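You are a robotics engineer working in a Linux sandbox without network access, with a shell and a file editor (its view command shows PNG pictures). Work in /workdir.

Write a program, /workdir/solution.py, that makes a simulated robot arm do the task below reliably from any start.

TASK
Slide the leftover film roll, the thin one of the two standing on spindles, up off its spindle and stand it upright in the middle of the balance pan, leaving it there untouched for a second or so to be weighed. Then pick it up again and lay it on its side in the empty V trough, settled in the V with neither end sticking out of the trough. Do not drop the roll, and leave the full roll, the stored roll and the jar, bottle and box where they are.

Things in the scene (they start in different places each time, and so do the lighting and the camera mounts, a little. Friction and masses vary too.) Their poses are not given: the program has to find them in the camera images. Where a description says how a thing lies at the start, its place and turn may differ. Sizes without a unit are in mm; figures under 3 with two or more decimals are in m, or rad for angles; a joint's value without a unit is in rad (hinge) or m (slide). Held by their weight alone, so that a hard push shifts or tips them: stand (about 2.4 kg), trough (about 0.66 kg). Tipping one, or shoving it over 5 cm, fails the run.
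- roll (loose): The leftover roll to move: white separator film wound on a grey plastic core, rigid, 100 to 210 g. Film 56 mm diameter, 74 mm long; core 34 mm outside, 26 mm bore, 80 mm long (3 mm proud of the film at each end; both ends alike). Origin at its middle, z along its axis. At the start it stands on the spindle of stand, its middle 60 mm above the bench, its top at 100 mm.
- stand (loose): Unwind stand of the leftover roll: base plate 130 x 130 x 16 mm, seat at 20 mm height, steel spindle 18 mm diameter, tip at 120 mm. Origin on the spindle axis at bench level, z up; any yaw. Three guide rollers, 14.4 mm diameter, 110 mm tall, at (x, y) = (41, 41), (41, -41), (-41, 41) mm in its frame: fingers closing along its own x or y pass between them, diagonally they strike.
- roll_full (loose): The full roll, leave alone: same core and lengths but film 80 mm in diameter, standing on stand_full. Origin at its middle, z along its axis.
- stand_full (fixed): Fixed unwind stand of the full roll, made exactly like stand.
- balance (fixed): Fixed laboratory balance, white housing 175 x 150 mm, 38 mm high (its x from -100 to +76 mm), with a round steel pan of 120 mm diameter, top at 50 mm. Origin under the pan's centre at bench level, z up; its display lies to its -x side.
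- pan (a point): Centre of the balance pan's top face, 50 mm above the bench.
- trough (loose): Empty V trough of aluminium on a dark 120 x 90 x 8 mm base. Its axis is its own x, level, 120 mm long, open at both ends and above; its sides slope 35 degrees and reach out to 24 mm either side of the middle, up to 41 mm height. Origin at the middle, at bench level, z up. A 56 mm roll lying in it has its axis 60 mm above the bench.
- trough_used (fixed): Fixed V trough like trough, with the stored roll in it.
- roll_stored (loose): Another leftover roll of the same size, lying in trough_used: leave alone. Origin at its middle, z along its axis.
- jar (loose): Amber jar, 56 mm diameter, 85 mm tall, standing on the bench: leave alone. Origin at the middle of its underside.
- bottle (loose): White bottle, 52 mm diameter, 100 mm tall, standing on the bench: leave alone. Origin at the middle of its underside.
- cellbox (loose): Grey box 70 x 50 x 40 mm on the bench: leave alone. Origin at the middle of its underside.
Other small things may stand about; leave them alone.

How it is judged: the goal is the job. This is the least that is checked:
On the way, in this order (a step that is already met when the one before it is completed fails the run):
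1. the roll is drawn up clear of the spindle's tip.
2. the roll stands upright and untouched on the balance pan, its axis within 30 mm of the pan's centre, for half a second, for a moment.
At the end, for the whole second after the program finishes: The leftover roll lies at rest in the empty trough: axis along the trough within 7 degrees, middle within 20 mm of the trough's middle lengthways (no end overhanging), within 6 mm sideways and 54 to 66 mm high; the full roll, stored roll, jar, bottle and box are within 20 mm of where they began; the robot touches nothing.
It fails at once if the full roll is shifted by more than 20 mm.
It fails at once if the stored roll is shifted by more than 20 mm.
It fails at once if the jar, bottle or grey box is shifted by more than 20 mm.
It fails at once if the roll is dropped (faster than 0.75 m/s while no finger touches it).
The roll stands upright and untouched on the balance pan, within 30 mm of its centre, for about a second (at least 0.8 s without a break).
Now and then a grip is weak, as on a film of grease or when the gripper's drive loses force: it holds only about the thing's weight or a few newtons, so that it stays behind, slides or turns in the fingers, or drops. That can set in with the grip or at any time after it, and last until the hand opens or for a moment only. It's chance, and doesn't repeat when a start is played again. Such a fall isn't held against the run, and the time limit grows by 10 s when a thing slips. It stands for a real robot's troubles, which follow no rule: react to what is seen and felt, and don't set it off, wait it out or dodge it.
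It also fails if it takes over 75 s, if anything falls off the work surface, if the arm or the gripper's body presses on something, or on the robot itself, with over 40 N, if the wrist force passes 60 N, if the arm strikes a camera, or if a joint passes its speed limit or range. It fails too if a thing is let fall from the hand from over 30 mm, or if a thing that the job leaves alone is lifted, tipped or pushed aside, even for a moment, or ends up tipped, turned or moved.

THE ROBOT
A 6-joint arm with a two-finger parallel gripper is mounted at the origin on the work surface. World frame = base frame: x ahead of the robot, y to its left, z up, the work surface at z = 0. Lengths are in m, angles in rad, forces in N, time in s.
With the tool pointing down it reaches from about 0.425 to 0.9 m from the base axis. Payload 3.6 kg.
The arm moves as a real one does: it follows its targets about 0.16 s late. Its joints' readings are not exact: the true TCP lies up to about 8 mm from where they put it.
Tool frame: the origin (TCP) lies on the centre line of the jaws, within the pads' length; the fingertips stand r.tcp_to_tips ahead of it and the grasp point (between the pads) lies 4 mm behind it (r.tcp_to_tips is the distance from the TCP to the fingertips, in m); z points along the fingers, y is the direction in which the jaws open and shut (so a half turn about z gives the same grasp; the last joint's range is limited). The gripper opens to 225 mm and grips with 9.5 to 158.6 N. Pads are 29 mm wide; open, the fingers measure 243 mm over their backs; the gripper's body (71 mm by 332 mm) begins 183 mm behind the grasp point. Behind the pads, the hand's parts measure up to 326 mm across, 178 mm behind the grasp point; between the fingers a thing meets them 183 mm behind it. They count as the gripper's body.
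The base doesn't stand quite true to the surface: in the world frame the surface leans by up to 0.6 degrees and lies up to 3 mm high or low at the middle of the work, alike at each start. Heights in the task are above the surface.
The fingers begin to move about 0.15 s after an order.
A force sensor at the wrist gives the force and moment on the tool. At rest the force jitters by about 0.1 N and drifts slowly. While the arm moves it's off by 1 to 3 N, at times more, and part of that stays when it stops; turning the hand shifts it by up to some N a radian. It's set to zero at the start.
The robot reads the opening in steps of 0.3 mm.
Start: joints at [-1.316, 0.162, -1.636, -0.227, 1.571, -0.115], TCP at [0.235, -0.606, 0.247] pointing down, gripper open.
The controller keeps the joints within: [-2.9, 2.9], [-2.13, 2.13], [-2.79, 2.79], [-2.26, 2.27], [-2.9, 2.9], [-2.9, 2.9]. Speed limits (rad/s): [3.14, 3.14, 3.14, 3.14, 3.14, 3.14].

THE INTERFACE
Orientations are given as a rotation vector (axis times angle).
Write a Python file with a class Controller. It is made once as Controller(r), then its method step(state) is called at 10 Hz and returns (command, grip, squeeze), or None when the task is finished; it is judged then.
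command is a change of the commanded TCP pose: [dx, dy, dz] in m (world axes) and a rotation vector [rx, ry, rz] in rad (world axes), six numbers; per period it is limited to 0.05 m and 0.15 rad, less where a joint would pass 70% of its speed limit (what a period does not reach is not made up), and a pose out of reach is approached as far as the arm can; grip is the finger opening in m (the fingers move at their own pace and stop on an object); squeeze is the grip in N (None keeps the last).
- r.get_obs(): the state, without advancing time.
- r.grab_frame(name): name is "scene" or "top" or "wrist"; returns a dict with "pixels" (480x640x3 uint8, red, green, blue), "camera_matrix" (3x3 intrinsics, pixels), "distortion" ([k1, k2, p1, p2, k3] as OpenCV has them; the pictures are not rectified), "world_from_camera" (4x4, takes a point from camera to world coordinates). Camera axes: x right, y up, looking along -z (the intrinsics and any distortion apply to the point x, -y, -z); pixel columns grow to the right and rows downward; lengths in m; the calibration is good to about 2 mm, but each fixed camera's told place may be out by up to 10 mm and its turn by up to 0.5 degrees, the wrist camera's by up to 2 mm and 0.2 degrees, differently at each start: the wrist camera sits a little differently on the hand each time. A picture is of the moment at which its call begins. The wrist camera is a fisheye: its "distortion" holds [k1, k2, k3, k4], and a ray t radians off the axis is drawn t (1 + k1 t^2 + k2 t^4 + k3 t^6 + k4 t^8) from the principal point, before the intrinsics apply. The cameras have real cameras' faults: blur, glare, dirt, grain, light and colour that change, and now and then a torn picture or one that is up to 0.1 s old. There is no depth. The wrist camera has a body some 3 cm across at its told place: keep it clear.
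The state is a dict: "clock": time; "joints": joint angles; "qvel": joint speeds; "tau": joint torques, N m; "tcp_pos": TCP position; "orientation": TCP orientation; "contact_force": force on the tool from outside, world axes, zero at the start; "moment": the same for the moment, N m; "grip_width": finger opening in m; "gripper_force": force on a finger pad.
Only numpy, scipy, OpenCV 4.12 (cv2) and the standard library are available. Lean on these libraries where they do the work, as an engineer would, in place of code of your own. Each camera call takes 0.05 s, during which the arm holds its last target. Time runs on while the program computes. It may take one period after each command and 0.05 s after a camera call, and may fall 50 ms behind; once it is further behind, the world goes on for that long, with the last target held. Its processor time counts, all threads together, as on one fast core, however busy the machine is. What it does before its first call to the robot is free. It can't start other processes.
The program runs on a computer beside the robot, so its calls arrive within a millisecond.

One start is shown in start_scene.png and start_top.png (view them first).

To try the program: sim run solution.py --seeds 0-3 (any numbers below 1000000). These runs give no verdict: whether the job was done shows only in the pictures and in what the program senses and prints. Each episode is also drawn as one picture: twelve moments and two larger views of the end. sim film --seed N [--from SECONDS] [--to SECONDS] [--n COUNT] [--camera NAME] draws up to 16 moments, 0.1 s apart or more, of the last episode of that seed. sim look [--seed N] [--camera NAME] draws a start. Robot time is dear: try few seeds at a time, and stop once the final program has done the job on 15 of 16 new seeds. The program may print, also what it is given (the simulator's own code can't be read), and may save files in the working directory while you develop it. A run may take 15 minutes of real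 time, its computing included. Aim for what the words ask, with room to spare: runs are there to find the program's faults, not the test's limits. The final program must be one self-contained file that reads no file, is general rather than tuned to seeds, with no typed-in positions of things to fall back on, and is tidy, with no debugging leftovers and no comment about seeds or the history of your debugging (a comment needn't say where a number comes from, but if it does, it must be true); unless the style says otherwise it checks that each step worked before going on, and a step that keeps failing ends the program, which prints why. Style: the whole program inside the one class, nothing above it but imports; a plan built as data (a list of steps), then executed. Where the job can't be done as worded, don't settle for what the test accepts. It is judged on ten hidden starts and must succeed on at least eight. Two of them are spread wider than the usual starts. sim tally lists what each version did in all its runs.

View /workdir/start_scene.png

View /workdir/start_top.png

```bash
cd /workdir; ls -la; sim --help; sim run --help; sim look --help; sim film --help; nproc; python3 -c "import cv2,scipy;print(cv2.__version__,scipy.__version__)"; python3 -c "import matplotlib"
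```

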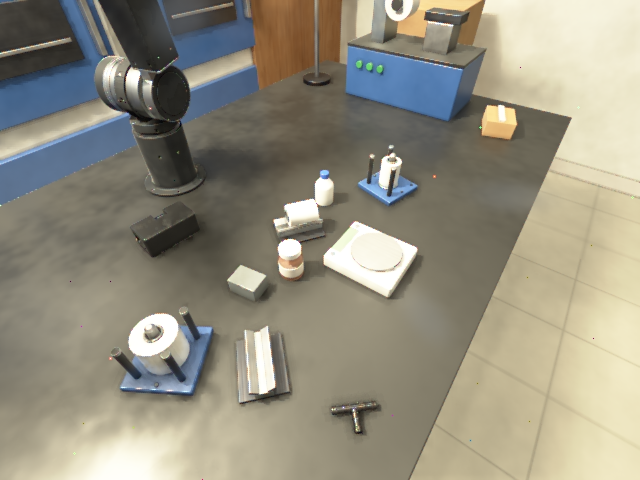

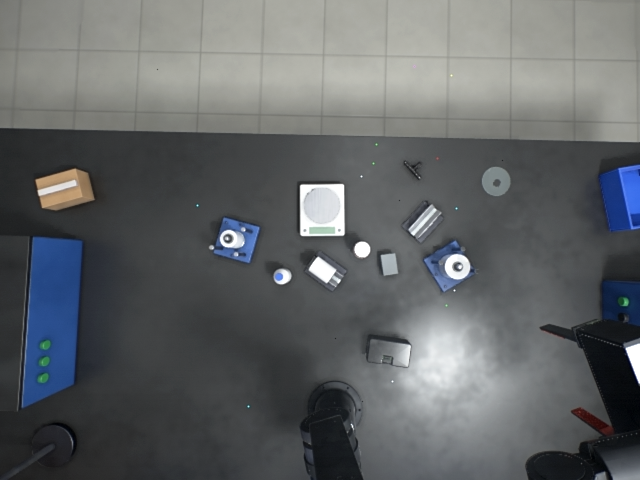

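```text
total 604
drwxr-xr-x  3 agent agent   4096 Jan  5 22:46 .
drwxr-xr-x 23 root  root    4096 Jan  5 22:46 ..
drwxr-xr-x  2 agent agent   4096 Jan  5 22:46 pics
-rw-r--r--  1 agent agent 291081 Jan  1  1970 start_scene.png
-rw-r--r--  1 agent agent 307220 Jan  1  1970 start_top.png
usage: sim [-h] {run,look,film,tally} ...

positional arguments:
  {run,look,film,tally}

options:
  -h, --help            show this help message and exit
usage: sim run [-h] [--seeds SEEDS] [--film] program

positional arguments:
  program

options:
  -h, --help     show this help message and exit
  --seeds SEEDS
  --film
usage: sim look [-h] [--seed SEED] [--camera CAMERA]

options:
  -h, --help       show this help message and exit
  --seed SEED
  --camera CAMERA
usage: sim film [-h] [--seed SEED] [--from START] [--to STOP] [--n N]
                [--camera CAMERA]

options:
  -h, --help       show this help message and exit
  --seed SEED
  --from START
  --to STOP
  --n N
  --camera CAMERA
4
4.12.0 1.16.1
Traceback (most recent call last):
  File "<string>", line 1, in <module>
    import matplotlib
ModuleNotFoundError: No module named 'matplotlib'
```

```bash
cd /workdir; ls -la pics; for s in 1 2 3 4; do sim look --seed $s --camera top; done; sim look --seed 1 --camera wrist; sim look --seed 1; ls pics; sim tally
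```

```text
total 8
drwxr-xr-x 2 agent agent 4096 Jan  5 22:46 .
drwxr-xr-x 3 agent agent 4096 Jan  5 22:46 ..
picture: /workdir/pics/look_1.png
picture: /workdir/pics/look_2.png
picture: /workdir/pics/look_3.png
picture: /workdir/pics/look_4.png
picture: /workdir/pics/look_5.png
picture: /workdir/pics/look_6.png
look_1.png
look_2.png
look_3.png
look_4.png
look_5.png
look_6.png
no runs yet
```

```bash
cd /workdir; python3 -c "
import cv2,numpy as np
I=[cv2.imread(f'pics/look_{i}.png') for i in range(1,7)]
print([i.shape for i in I])
cv2.imwrite('m.png',np.vstack([np.hstack(I[i:i+2]) for i in (0,2,4)]))"
```

View /workdir/m.png

```text
[(480, 640, 3), (480, 640, 3), (480, 640, 3), (480, 640, 3), (480, 640, 3), (480, 640, 3)]
```

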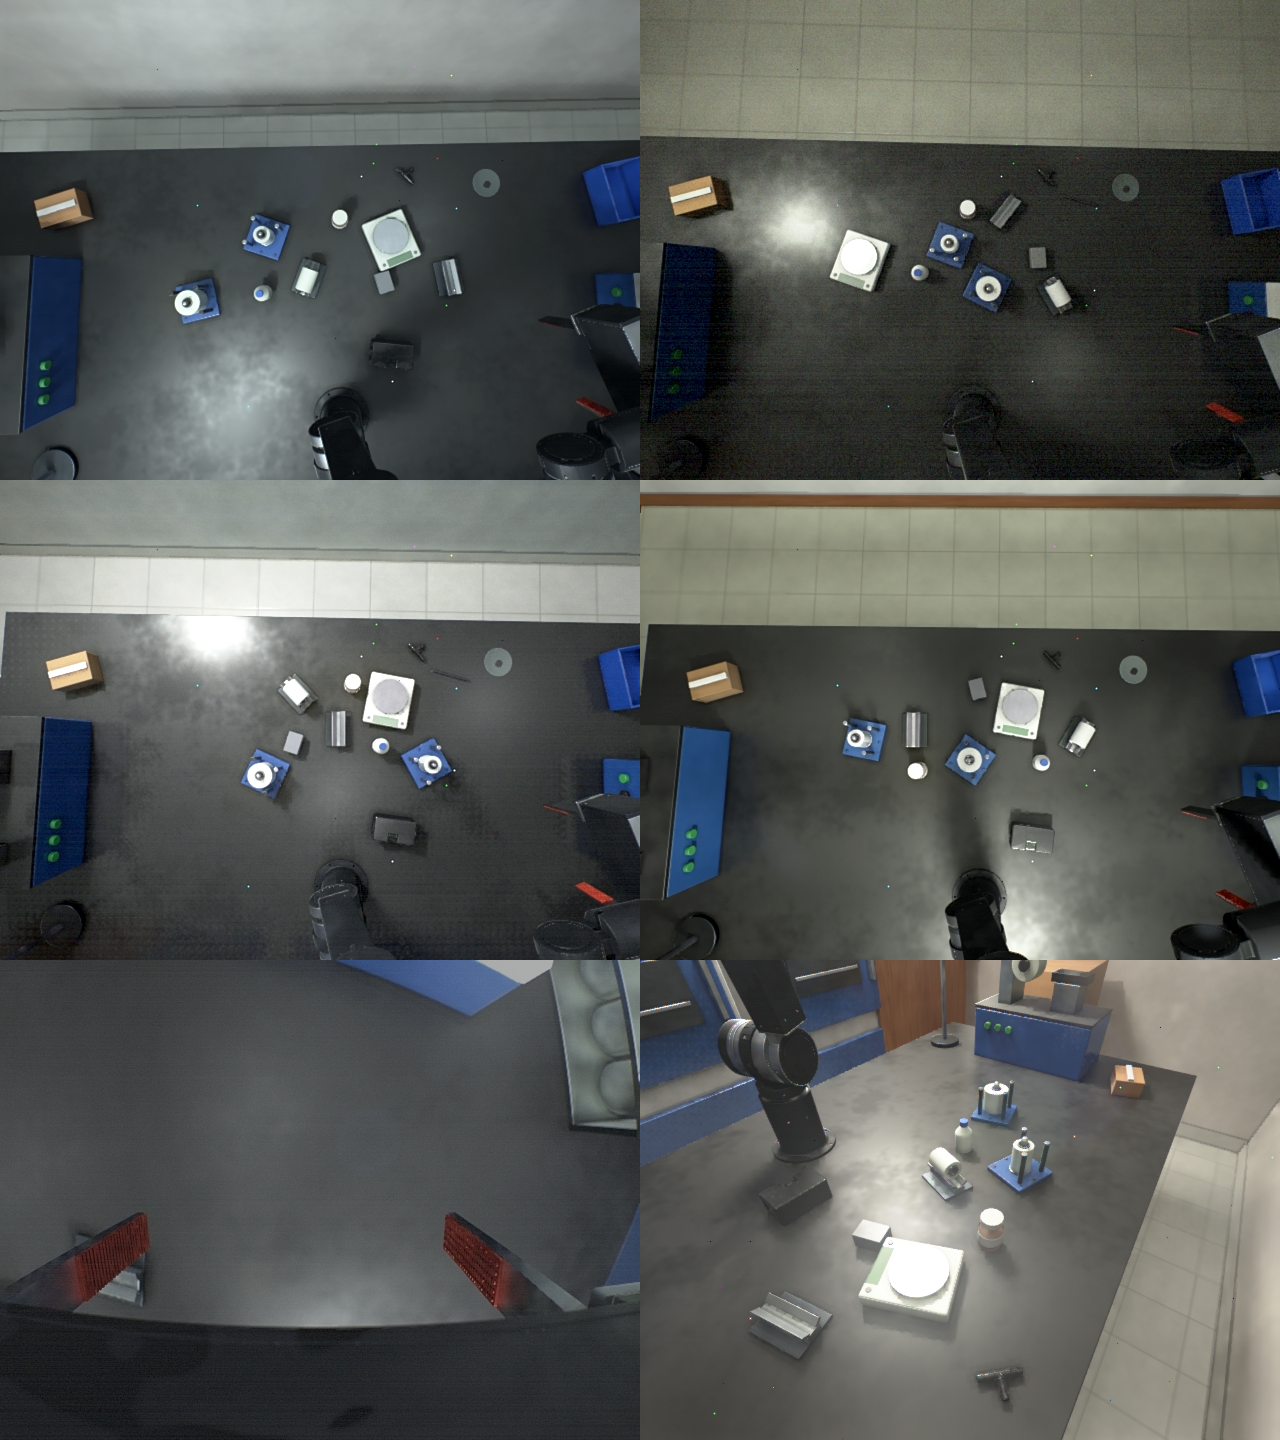

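```bash
cd /workdir; mkdir -p data; cat > explore.py <<'E'
import numpy as np, pickle, time
from scipy.spatial.transform import Rotation as R
class Controller:
    def __init__(s,r):
        s.r=r; s.log=[]; s.fr=[]
        print([a for a in dir(r) if not a.startswith('_')], r.tcp_to_tips)
        st=r.get_obs(); print(st)
        s.p=np.array(st['tcp_pos']); s.R=R.from_rotvec(st['orientation']); s.R0=s.R
        s.g=s.run()
    def snap(s,*names):
        for n in names:
            f=s.r.grab_frame(n); f['name']=n; f['st']=s.r.get_obs(); s.fr.append(f)
    def go(s,p,Rr,w=0.225):
        p=np.array(p); n=int(max(np.linalg.norm(p-s.p)/0.03,(Rr*s.R.inv()).magnitude()/0.08))+1
        d=np.r_[(p-s.p)/n,(Rr*s.R.inv()).as_rotvec()/n]
        for i in range(n): yield d,w,30
        s.p=p;s.R=Rr
        for i in range(6): yield np.zeros(6),w,30
    def run(s):
        s.snap('top','top','scene','scene','wrist')
        for f in s.fr: print(f['name'],f['camera_matrix'],f['distortion'],f['world_from_camera'],sep='\n')
        for a in (-.8,-.5,-.25,0,.25,.5,.1):
            Rr=R.from_rotvec([0,0,a+1.2])*s.R0
            yield from s.go([.56*np.cos(a),.56*np.sin(a),.2],Rr)
            s.snap('wrist')
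        s.snap('top','scene')
        for v,p in (([0,-.7,0],[.65,0,.3]),([.7,0,0],[.6,0,.3]),([0,.6,0],[.55,0,.3]),([-.6,0,.8],[.7,0,.3])):
            yield from s.go(p,R.from_rotvec(v)*Rr,0.08)
            s.snap('wrist','scene','top')
        pickle.dump((s.log,s.fr),open(f'data/ex_{int(time.time()*1000)}.pkl','wb'))
    def step(s,st):
        s.log.append(st)
        return next(s.g,None)
E
time sim run explore.py --seeds 1; ls data pics
```

```text
seed 1: ran (18.45 s, 0.05 s of it while the program computed)
  peaks (forces smoothed over 0.04 s; joint_speed as a share of its limit): {'wrist_N': 5.64, 'joint_speed': 0.53}
  printed:
    ['Unreachable', 'get_obs', 'grab_frame', 'tcp_to_tips'] 0.008
    {'clock': 0.0, 'joints': array([-1.31630022,  0.16184695, -1.63630509, -0.22643191,  1.57080433,
           -0.11529438]), 'qvel': array([-0.00020701,  0.00044191, -0.00182817, -0.00078161,  0.00173052,
            0.00168526]), 'tau': array([ 2.45141286e-01, -5.94591121e+01,  4.08968597e+01, -1.11607642e+01,
            4.38215013e-02,  5.42291116e-02]), 'tcp_pos': array([ 0.23487264, -0.60579825,  0.24602591]), 'orientation': array([-2.59147056e+00,  1.77483437e+00,  1.08649547e-03]), 'contact_force': array([0., 0., 0.]), 'moment': array([0.01209217, 0.00806098, 0.00455646]), 'gripper_force': 0.0, 'grip_width': 0.22479600000000002}
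    top
    [[347.22         0.         337.19333333]
     [  0.         347.22       243.21333333]
     [  0.           0.           1.        ]]
    [0. 0. 0. 0. 0.]
    [[-0.0200232   0.99616713 -0.08514761  0.47272049]
     [-0.99975748 -0.02073053 -0.00743103  0.0058718 ]
     [-0.0091677   0.08497817  0.99634064  1.22010385]
     [ 0.          0.          0.          1.        ]]
    top
    [[347.22         0.         337.19333333]
     [  0.         347.22       243.21333333]
     [  0.           0.           1.        ]]
    [0. 0. 0. 0. 0.]
    [[-0.0200232   0.99616713 -0.08514761  0.47272049]
     [-0.99975748 -0.02073053 -0.00743103  0.0058718 ]
     [-0.0091677   0.08497817  0.99634064  1.22010385]
     [ 0.          0.          0.          1.        ]]
    scene
    [[332.17777778   0.         319.5       ]
     [  0.         332.17777778 239.5       ]
     [  0.           0.           1.        ]]
    [ 0.001  -0.0002  0.      0.      0.    ]
    [[ 0.82994796 -0.39107907  0.39779836  0.87726854]
     [ 0.55780912  0.57420798 -0.59927805 -0.44863838]
     [ 0.00594611  0.71926515  0.69471022  0.59250884]
     [ 0.          0.          0.          1.        ]]
    scene
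    [[332.17777778   0.         319.5       ]
     [  0.         332.17777778 239.5       ]
     [  0.           0.           1.        ]]
    [ 0.001  -0.0002  0.      0.      0.    ]
    [[ 0.82994796 -0.39107907  0.39779836  0.87726854]
     [ 0.55780912  0.57420798 -0.59927805 -0.44863838]
     [ 0.00594611  0.71926515  0.69471022  0.59250884]
     [ 0.          0.          0.          1.        ]]
    wrist
    [[419.3   0.  319.5]
     [  0.  419.  239.5]
     [  0.    0.    1. ]]
    [-0.012  0.     0.     0.   ]
    [[-9.32588351e-01  3.53102954e-01  7.48149129e-02  2.48954903e-01]
     [-3.60941611e-01 -9.12533474e-01 -1.92363751e-01 -6.91379105e-01]
     [ 3.46903724e-04 -2.06400008e-01  9.78467637e-01  5.32895002e-01]
     [ 0.00000000e+00  0.00000000e+00  0.00000000e+00  1.00000000e+00]]
seed 1 drawn, picture: /workdir/pics/film_1_1.png
1 run
data:
ex_1799216310637.pkl

pics:
film_1_1.png
look_1.png
look_2.png
look_3.png
look_4.png
look_5.png
look_6.png

real	0m28.675s
user	0m0.023s
sys	0m0.015s
```

```bash
cd /workdir; cat > v.py <<'E'
import pickle,glob,cv2,numpy as np
from scipy.spatial.transform import Rotation as R
np.set_printoptions(precision=4,suppress=True,linewidth=160)
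log,fr=pickle.load(open(glob.glob('data/ex_*')[0],'rb'))
W=[f for f in fr if f['name']=='wrist']
for f in W:
    st=f['st'];T=np.eye(4);T[:3,:3]=R.from_rotvec(st['orientation']).as_matrix();T[:3,3]=st['tcp_pos']
    M=np.linalg.inv(T)@f['world_from_camera'];print(M[:3,3],R.from_matrix(M[:3,:3]).as_rotvec(),st['tcp_pos'],st['joints'],st['contact_force'])
print(M)
I=[f['pixels'][...,::-1] for f in W[1:10]]
cv2.imwrite('m.png',np.vstack([np.hstack(I[i:i+3]) for i in (0,3,6)]))
I=[f['pixels'][...,::-1] for f in fr if f['name']=='scene'][1:]+[f['pixels'][...,::-1] for f in fr if f['name']=='top'][-3:]
cv2.imwrite('m2.png',np.vstack([np.hstack(I[i:i+3]) for i in (0,3,6)]))
for s in log[:40]: print(round(s['clock'],2),s['tcp_pos'],s['contact_force'],s['moment'])
print([round(s['grip_width'],3) for s in log[100:125]])
E
python3 v.py
```

View /workdir/m.png

View /workdir/m2.png

```text
[ 0.0846  0.0178 -0.2869] [2.1116 2.1128 0.219 ] [ 0.2349 -0.6058  0.246 ] [-1.3163  0.1618 -1.6363 -0.2264  1.5708 -0.1153] [-0.0522 -0.0308  0.059 ]
[ 0.0847  0.0179 -0.2869] [2.1115 2.1128 0.219 ] [ 0.3901 -0.4022  0.2005] [-0.9346 -0.0119 -1.9662 -0.3835  1.5708 -0.1337] [0.1556 0.1189 0.4696]
[ 0.0845  0.0178 -0.2869] [2.1115 2.1128 0.219 ] [ 0.4911 -0.2687  0.2004] [-0.6347 -0.0127 -1.9675 -0.3837  1.5708 -0.1335] [0.1706 0.3681 0.2112]
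[ 0.0846  0.0178 -0.2869] [2.1115 2.1128 0.219 ] [ 0.5424 -0.1389  0.2003] [-0.3848 -0.0123 -1.9673 -0.3837  1.5708 -0.1335] [0.2235 0.4708 0.2421]
[ 0.0846  0.0178 -0.2869] [2.1115 2.1128 0.219 ] [ 0.5599 -0.0005  0.2003] [-0.1348 -0.0124 -1.9673 -0.3837  1.5708 -0.1335] [0.3315 0.6738 0.2121]
[ 0.0846  0.0178 -0.287 ] [2.1115 2.1129 0.2189] [0.5428 0.1381 0.2005] [ 0.1151 -0.0126 -1.9673 -0.3842  1.5708 -0.1335] [0.0362 0.7552 0.2218]
[ 0.0846  0.0178 -0.287 ] [2.1115 2.1128 0.2189] [0.4915 0.268  0.2003] [ 0.3651 -0.0128 -1.9679 -0.3842  1.5708 -0.1335] [0.105  0.8061 0.2684]
[ 0.0846  0.0176 -0.2869] [2.1118 2.1125 0.219 ] [0.5574 0.0559 0.2006] [-0.0339 -0.0127 -1.9672 -0.3843  1.5708 -0.1335] [0.0862 0.7985 0.1956]
[ 0.0848  0.0178 -0.2871] [2.1114 2.1132 0.2185] [ 0.6505 -0.0005  0.3013] [-0.1862  0.0029 -2.476  -1.6007  1.6899 -0.2407] [-0.0465  0.8798  0.4366]
[ 0.0846  0.0178 -0.2869] [2.1115 2.1128 0.2189] [ 0.6    -0.0002  0.3003] [-0.5031  0.1791 -1.4528  0.3242  2.1704 -0.7227] [0.3081 0.5269 0.5039]
[ 0.0846  0.0179 -0.287 ] [2.1119 2.1129 0.2191] [ 0.5501 -0.0004  0.3007] [-0.099   0.5797 -0.6644  0.9239  1.516  -0.1813] [ 0.5636  0.649  -0.2299]
[ 0.0848  0.0178 -0.2868] [2.1114 2.1129 0.2194] [ 0.7003 -0.0002  0.3003] [ 0.1851  0.1874 -1.7382 -0.5017  1.0042 -0.7798] [-0.228   1.298   0.1081]
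[[-0.0007  0.9786  0.2057  0.0848]
 [ 1.      0.0007 -0.0001  0.0178]
 [-0.0003  0.2057 -0.9786 -0.2868]
 [ 0.      0.      0.      1.    ]]
0.0 [ 0.2349 -0.6058  0.246 ] [0. 0. 0.] [0.0121 0.0081 0.0046]
0.35 [ 0.2355 -0.6049  0.2459] [-4.7517 -5.8157  2.6798] [-0.729   0.5649 -0.0451]
0.45 [ 0.2452 -0.5919  0.2428] [-2.1608 -2.0751  0.7832] [-0.275   0.2125 -0.0493]
0.55 [ 0.2608 -0.5718  0.2384] [-0.0431  0.5243  1.1083] [-0.0851  0.041  -0.0042]
0.65 [ 0.2779 -0.5497  0.2335] [ 0.0346  0.0415 -0.568 ] [-0.0097  0.0288  0.0037]
0.75 [ 0.2952 -0.5272  0.2285] [ 0.3465  0.5875 -1.1604] [-0.0116  0.0012 -0.0041]
0.85 [ 0.3126 -0.5046  0.2233] [-0.443  -0.2056 -0.0906] [-0.007   0.0095 -0.0071]
0.95 [ 0.3299 -0.482   0.2183] [0.2627 0.1178 0.1834] [-0.0079  0.0005  0.0004]
1.05 [ 0.3472 -0.4593  0.2131] [-0.6282 -0.0857  0.9779] [-0.0024  0.0071 -0.0132]
1.15 [ 0.3645 -0.4367  0.208 ] [-0.757  -0.2961 -0.795 ] [ 0.0035  0.0118 -0.0083]
1.25 [ 0.3804 -0.4156  0.2031] [ 4.0042  4.9349 -0.6697] [ 0.5848 -0.4533  0.057 ]
1.35 [ 0.3872 -0.406   0.201 ] [ 1.6632  1.9985 -0.1396] [ 0.2559 -0.1752  0.0318]
1.45 [ 0.3892 -0.4036  0.2007] [ 0.8286  0.8049 -0.0335] [ 0.0405 -0.026   0.0245]
1.55 [ 0.3897 -0.4028  0.2006] [0.4389 0.2601 0.3286] [0.0046 0.0112 0.0058]
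1.65 [ 0.3899 -0.4025  0.2005] [0.1786 0.3975 0.2832] [0.0027 0.0162 0.0073]
1.75 [ 0.39   -0.4023  0.2005] [0.1967 0.1666 0.3074] [-0.0057  0.0127  0.0293]
1.9 [ 0.3914 -0.4006  0.2005] [-3.2848 -4.4493  0.6471] [-0.5806  0.4808 -0.0428]
2.0 [ 0.4017 -0.3874  0.2005] [-1.2686 -1.601  -0.1986] [-0.2444  0.2083 -0.0203]
2.1 [ 0.4171 -0.3675  0.2006] [-0.1364 -0.0858  0.3184] [-0.0587  0.0671  0.0068]
2.2 [ 0.4337 -0.3459  0.2007] [ 0.7992  0.8204 -0.6062] [-0.0107  0.0129  0.0033]
2.3 [ 0.4504 -0.3236  0.2007] [1.5066 0.2564 0.4714] [-0.0315 -0.0216  0.0041]
2.4 [ 0.4662 -0.3005  0.2007] [ 0.7912 -0.5554  1.2401] [-0.0254 -0.0248  0.0239]
2.5 [ 0.4797 -0.2784  0.1996] [ 3.9448  5.7522 -0.6197] [ 0.6208 -0.3583  0.0761]
2.6 [ 0.4864 -0.2694  0.1998] [1.3307 2.7755 0.1966] [ 0.2617 -0.1136  0.0476]
2.7 [ 0.4891 -0.268   0.2003] [0.6088 0.7313 0.5372] [ 0.044  -0.0163  0.0194]
2.8 [ 0.4902 -0.2682  0.2004] [0.2878 0.4447 0.3098] [-0.0034  0.0081  0.0125]
2.9 [ 0.4907 -0.2685  0.2004] [0.1594 0.4148 0.068 ] [0.0041 0.0242 0.0007]
3.0 [ 0.491  -0.2687  0.2004] [-0.107   0.3982  0.3308] [-0.0026  0.0192 -0.0044]
3.15 [ 0.4922 -0.2669  0.2004] [-2.5302 -4.7586  0.4772] [-0.6551  0.4065 -0.0495]
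3.25 [ 0.4998 -0.2524  0.2004] [-0.1885 -1.3098 -0.4915] [-0.2936  0.1394 -0.023 ]
3.35 [ 0.5106 -0.2299  0.2006] [ 0.2129 -1.5298  0.4397] [-0.1511 -0.0764 -0.0012]
3.45 [ 0.5213 -0.2046  0.2009] [0.6317 0.3491 0.6361] [-0.0517 -0.0116  0.0256]
3.55 [ 0.5309 -0.1782  0.2009] [ 0.3454  0.6167 -0.501 ] [-0.0186  0.0037  0.0272]
3.65 [ 0.5386 -0.1533  0.2009] [ 2.1793  6.2568 -0.8644] [ 0.6903 -0.1864  0.0759]
3.75 [ 0.5416 -0.1422  0.2009] [ 1.6855  3.1033 -0.0067] [ 0.3013 -0.0434  0.0337]
3.85 [ 0.5423 -0.1395  0.2008] [-0.2669  1.5313 -0.7197] [0.0861 0.1527 0.0121]
3.95 [ 0.5424 -0.1391  0.2004] [0.33   0.5063 0.1621] [-0.      0.0282  0.0054]
4.05 [ 0.5424 -0.139   0.2003] [0.1077 0.6106 0.2116] [-0.005   0.0487  0.02  ]
4.15 [ 0.5424 -0.139   0.2003] [0.3654 0.4882 0.2243] [-0.0259  0.0355  0.0092]
4.3 [ 0.5429 -0.1369  0.2002] [-0.9147 -5.2072  0.2033] [-0.7284  0.2214 -0.045 ]
[0.08, 0.08, 0.08, 0.08, 0.08, 0.08, 0.08, 0.08, 0.08, 0.08, 0.08, 0.08, 0.08, 0.08, 0.08, 0.08, 0.08, 0.08, 0.08, 0.08, 0.08, 0.08, 0.08, 0.08, 0.08]
```

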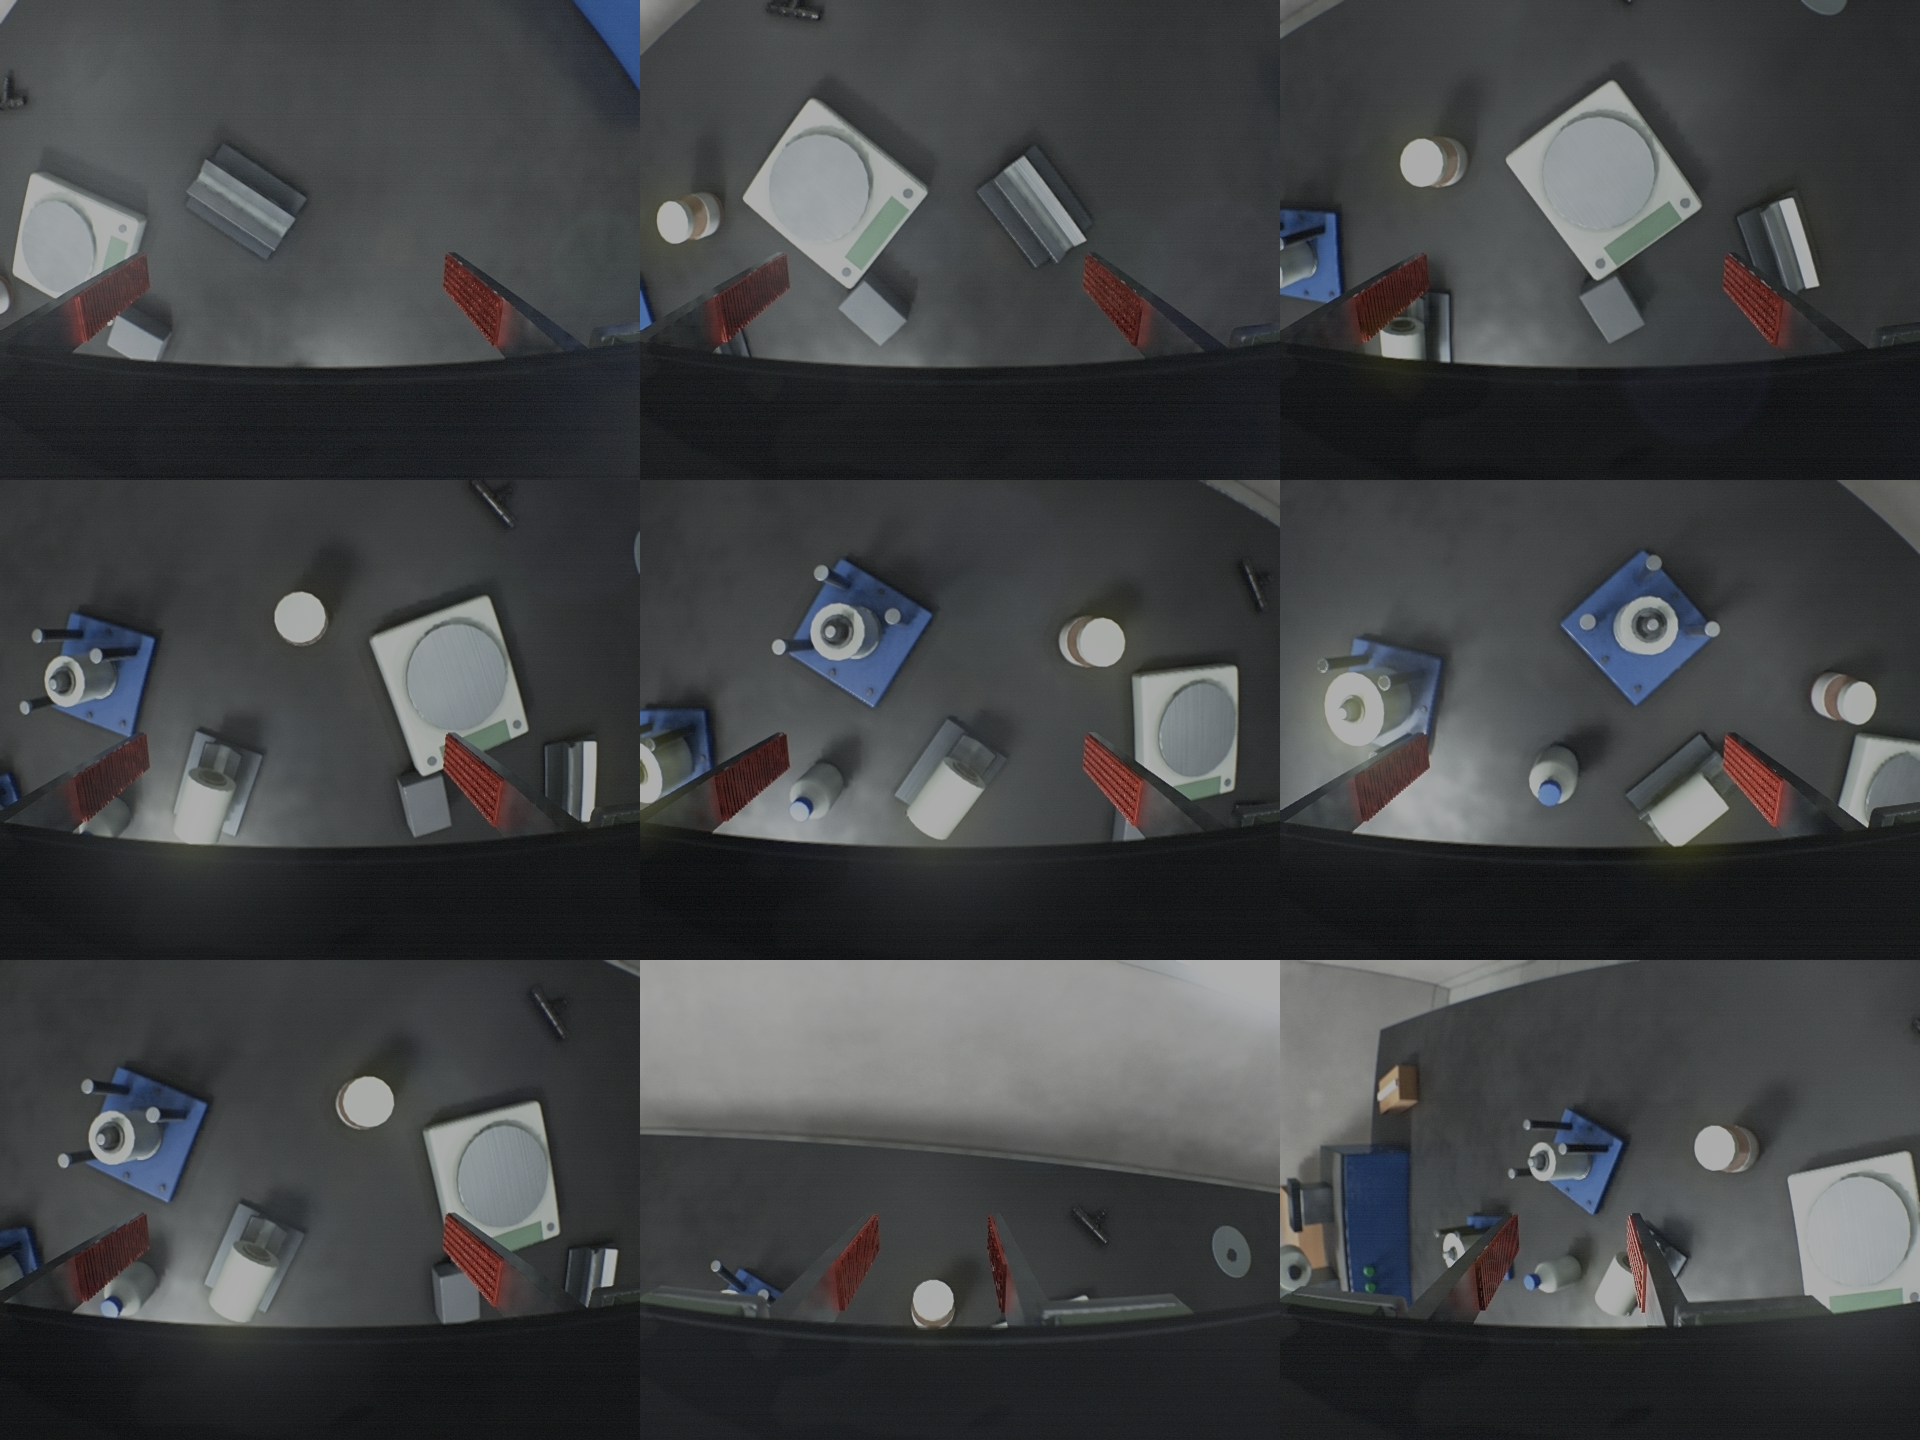

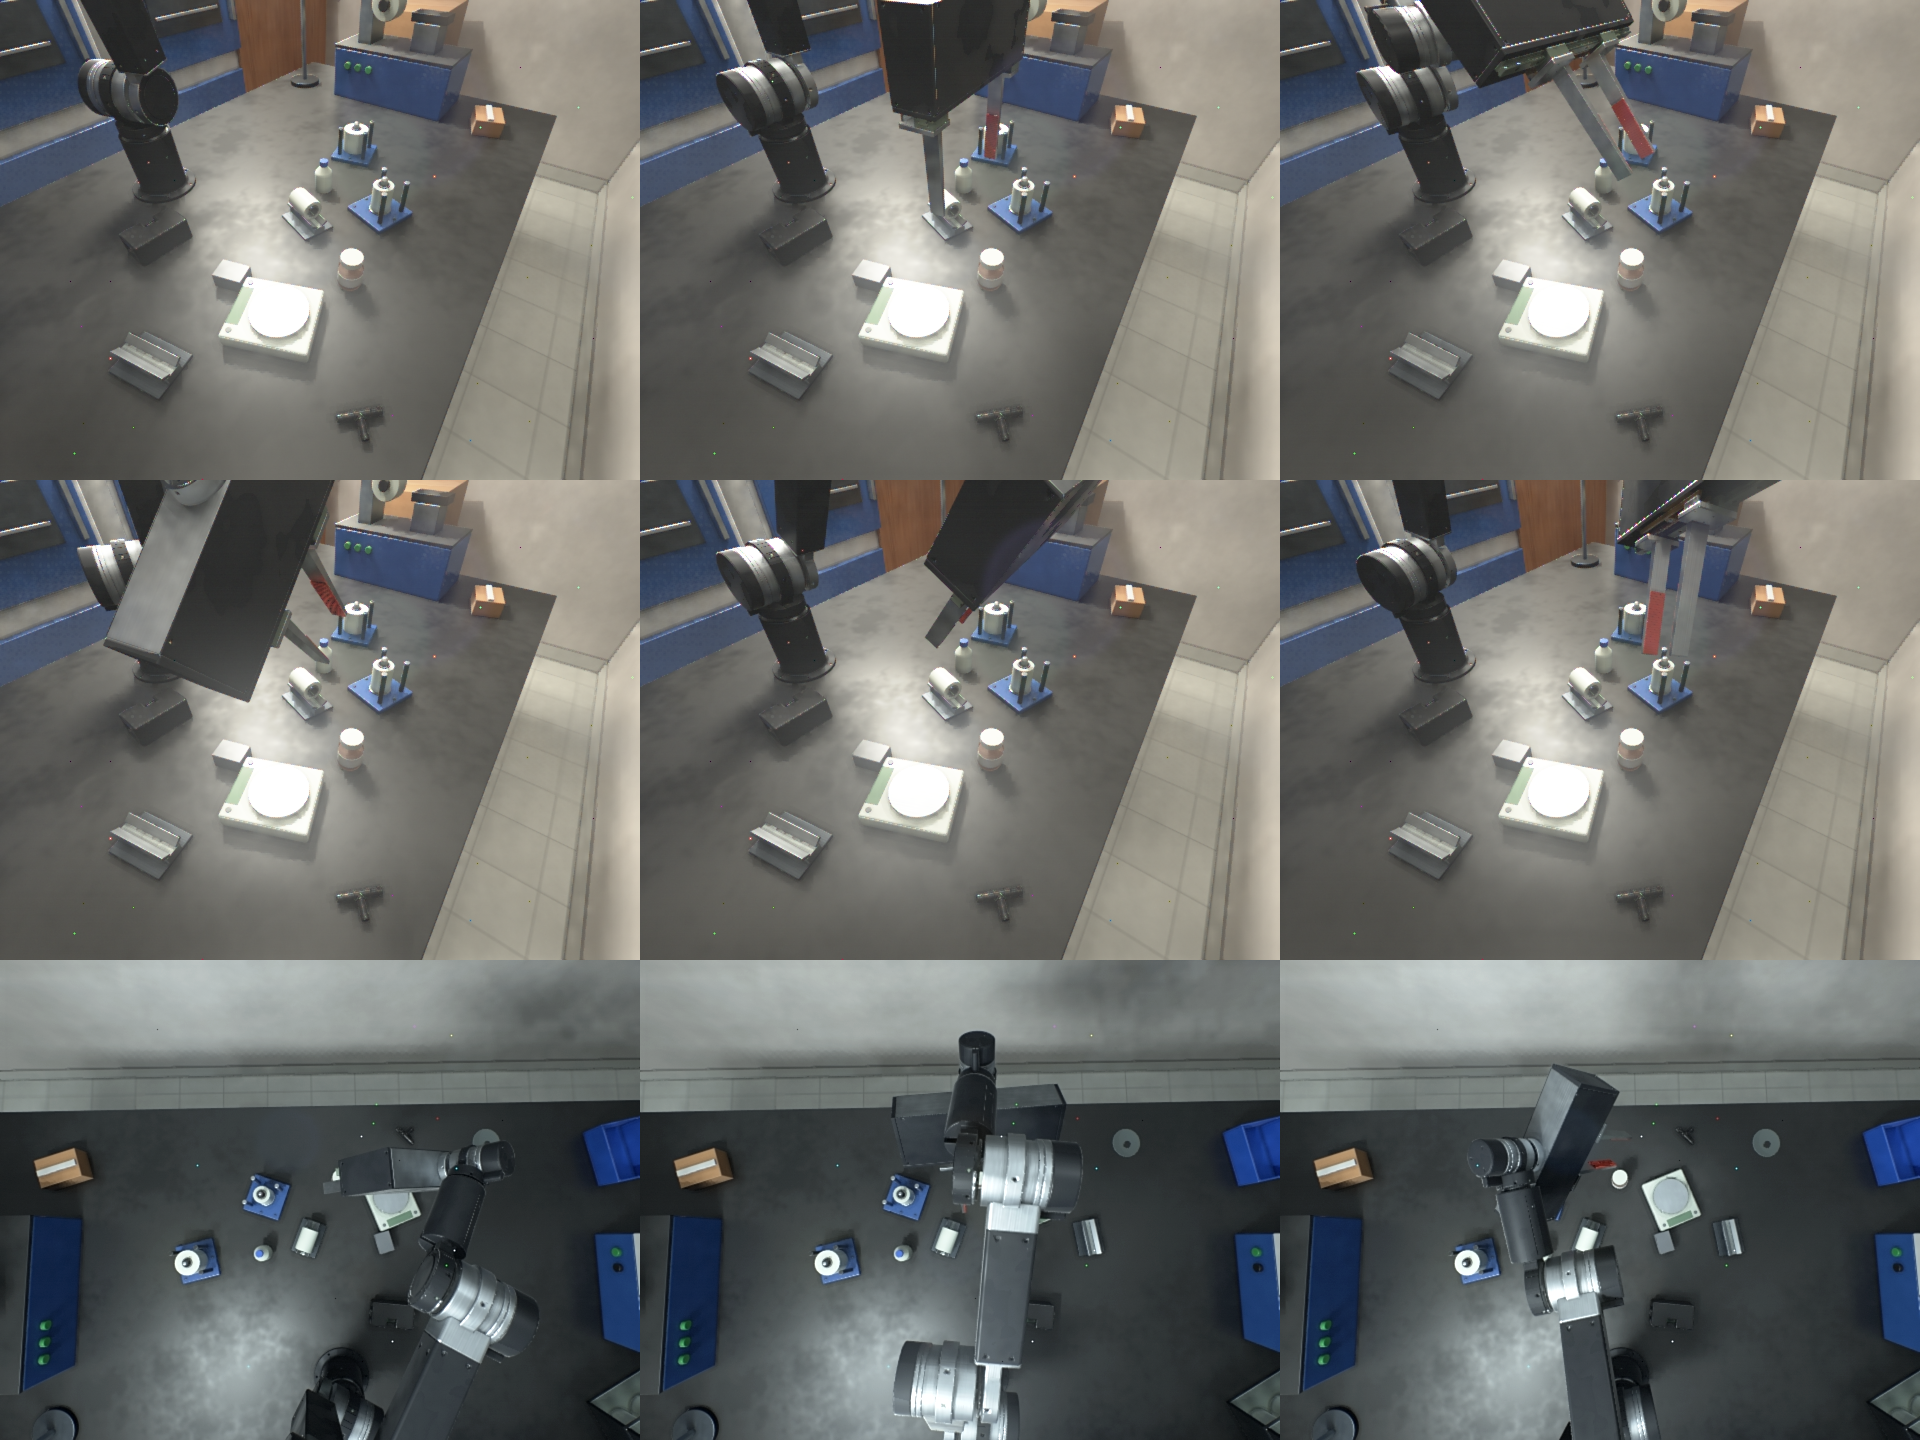

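```bash
cd /workdir; cat > k.py <<'E'
import pickle,glob,cv2,numpy as np
from scipy.spatial.transform import Rotation as R
from scipy.optimize import least_squares
np.set_printoptions(precision=4,suppress=True,linewidth=160)
log,fr=pickle.load(open(glob.glob('data/ex_*')[0],'rb'))
def fk(q,p):
    h,a0,l1,l2,l3,off,l4,e1,e2,e3=p
    Z=R.from_euler('z',q[0]);Y=lambda a:R.from_euler('y',a)
    t1=q[1];t2=q[1]-q[2];t3=t2+q[3]
    w=np.array([a0,off,h])+Y(t1).apply([e1,0,l1])+Y(t2).apply([e2,0,l2])+Y(t3).apply([e3,0,l3])
    Rt=Z*Y(t3)*R.from_euler('z',S5*(q[4]-np.pi/2))*Y(np.pi/2)*R.from_euler('z',S6*q[5]+O6)
    return Z.apply(w)+Rt.apply([0,0,l4]),Rt
for S5 in(1,-1):
 for S6 in (1,-1):
  for O6 in (0,np.pi):
    e=max((fk(s['joints'],np.zeros(10))[1].inv()*R.from_rotvec(s['orientation'])).magnitude() for s in log[::4])
    print(S5,S6,O6,e)
    if e<.05:
        r=least_squares(lambda p:np.concatenate([fk(s['joints'],p)[0]-s['tcp_pos'] for s in log[::2]]),np.ones(10)*.1);print(r.x,abs(r.fun).max())
W=[f['pixels'][...,::-1] for f in fr if f['name']=='wrist']
S=[f['pixels'][...,::-1] for f in fr if f['name']=='scene']
c=lambda I,x,y,r=80:cv2.resize(I[y-r:y+r,x-r:x+r],(480,480),interpolation=cv2.INTER_CUBIC)
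I=[c(W[1],245,200),c(W[2],395,205),c(W[3],500,240),c(S[0],150,365,50),c(W[5],220,150),c(W[6],360,150),c(W[4],215,305),c(S[0],380,200,45)]
cv2.imwrite('m.png',np.vstack([np.hstack(I[i:i+4]) for i in (0,4)]))
print([round(s['grip_width'],3) for s in log[80:105]])
E
python3 k.py
```

View /workdir/m.png

```text
1 1 0 3.141592653589793
1 1 3.141592653589793 1.2229197643612185e-15
[ 0.2799  0.      0.4294  0.3445  0.2409  0.0748  0.3798 -0.      0.     -0.    ] 6.619239600880178e-10
1 -1 0 2.911003900693923
1 -1 3.141592653589793 1.553243560346843
-1 1 0 3.141592653589793
-1 1 3.141592653589793 1.1975579000529488
-1 -1 0 2.9110039007013357
-1 -1 3.141592653589793 1.8496572743158732
[0.225, 0.225, 0.225, 0.225, 0.225, 0.225, 0.225, 0.222, 0.21, 0.197, 0.184, 0.17, 0.156, 0.143, 0.13, 0.116, 0.102, 0.089, 0.081, 0.08, 0.08, 0.08, 0.08, 0.08, 0.08]
```

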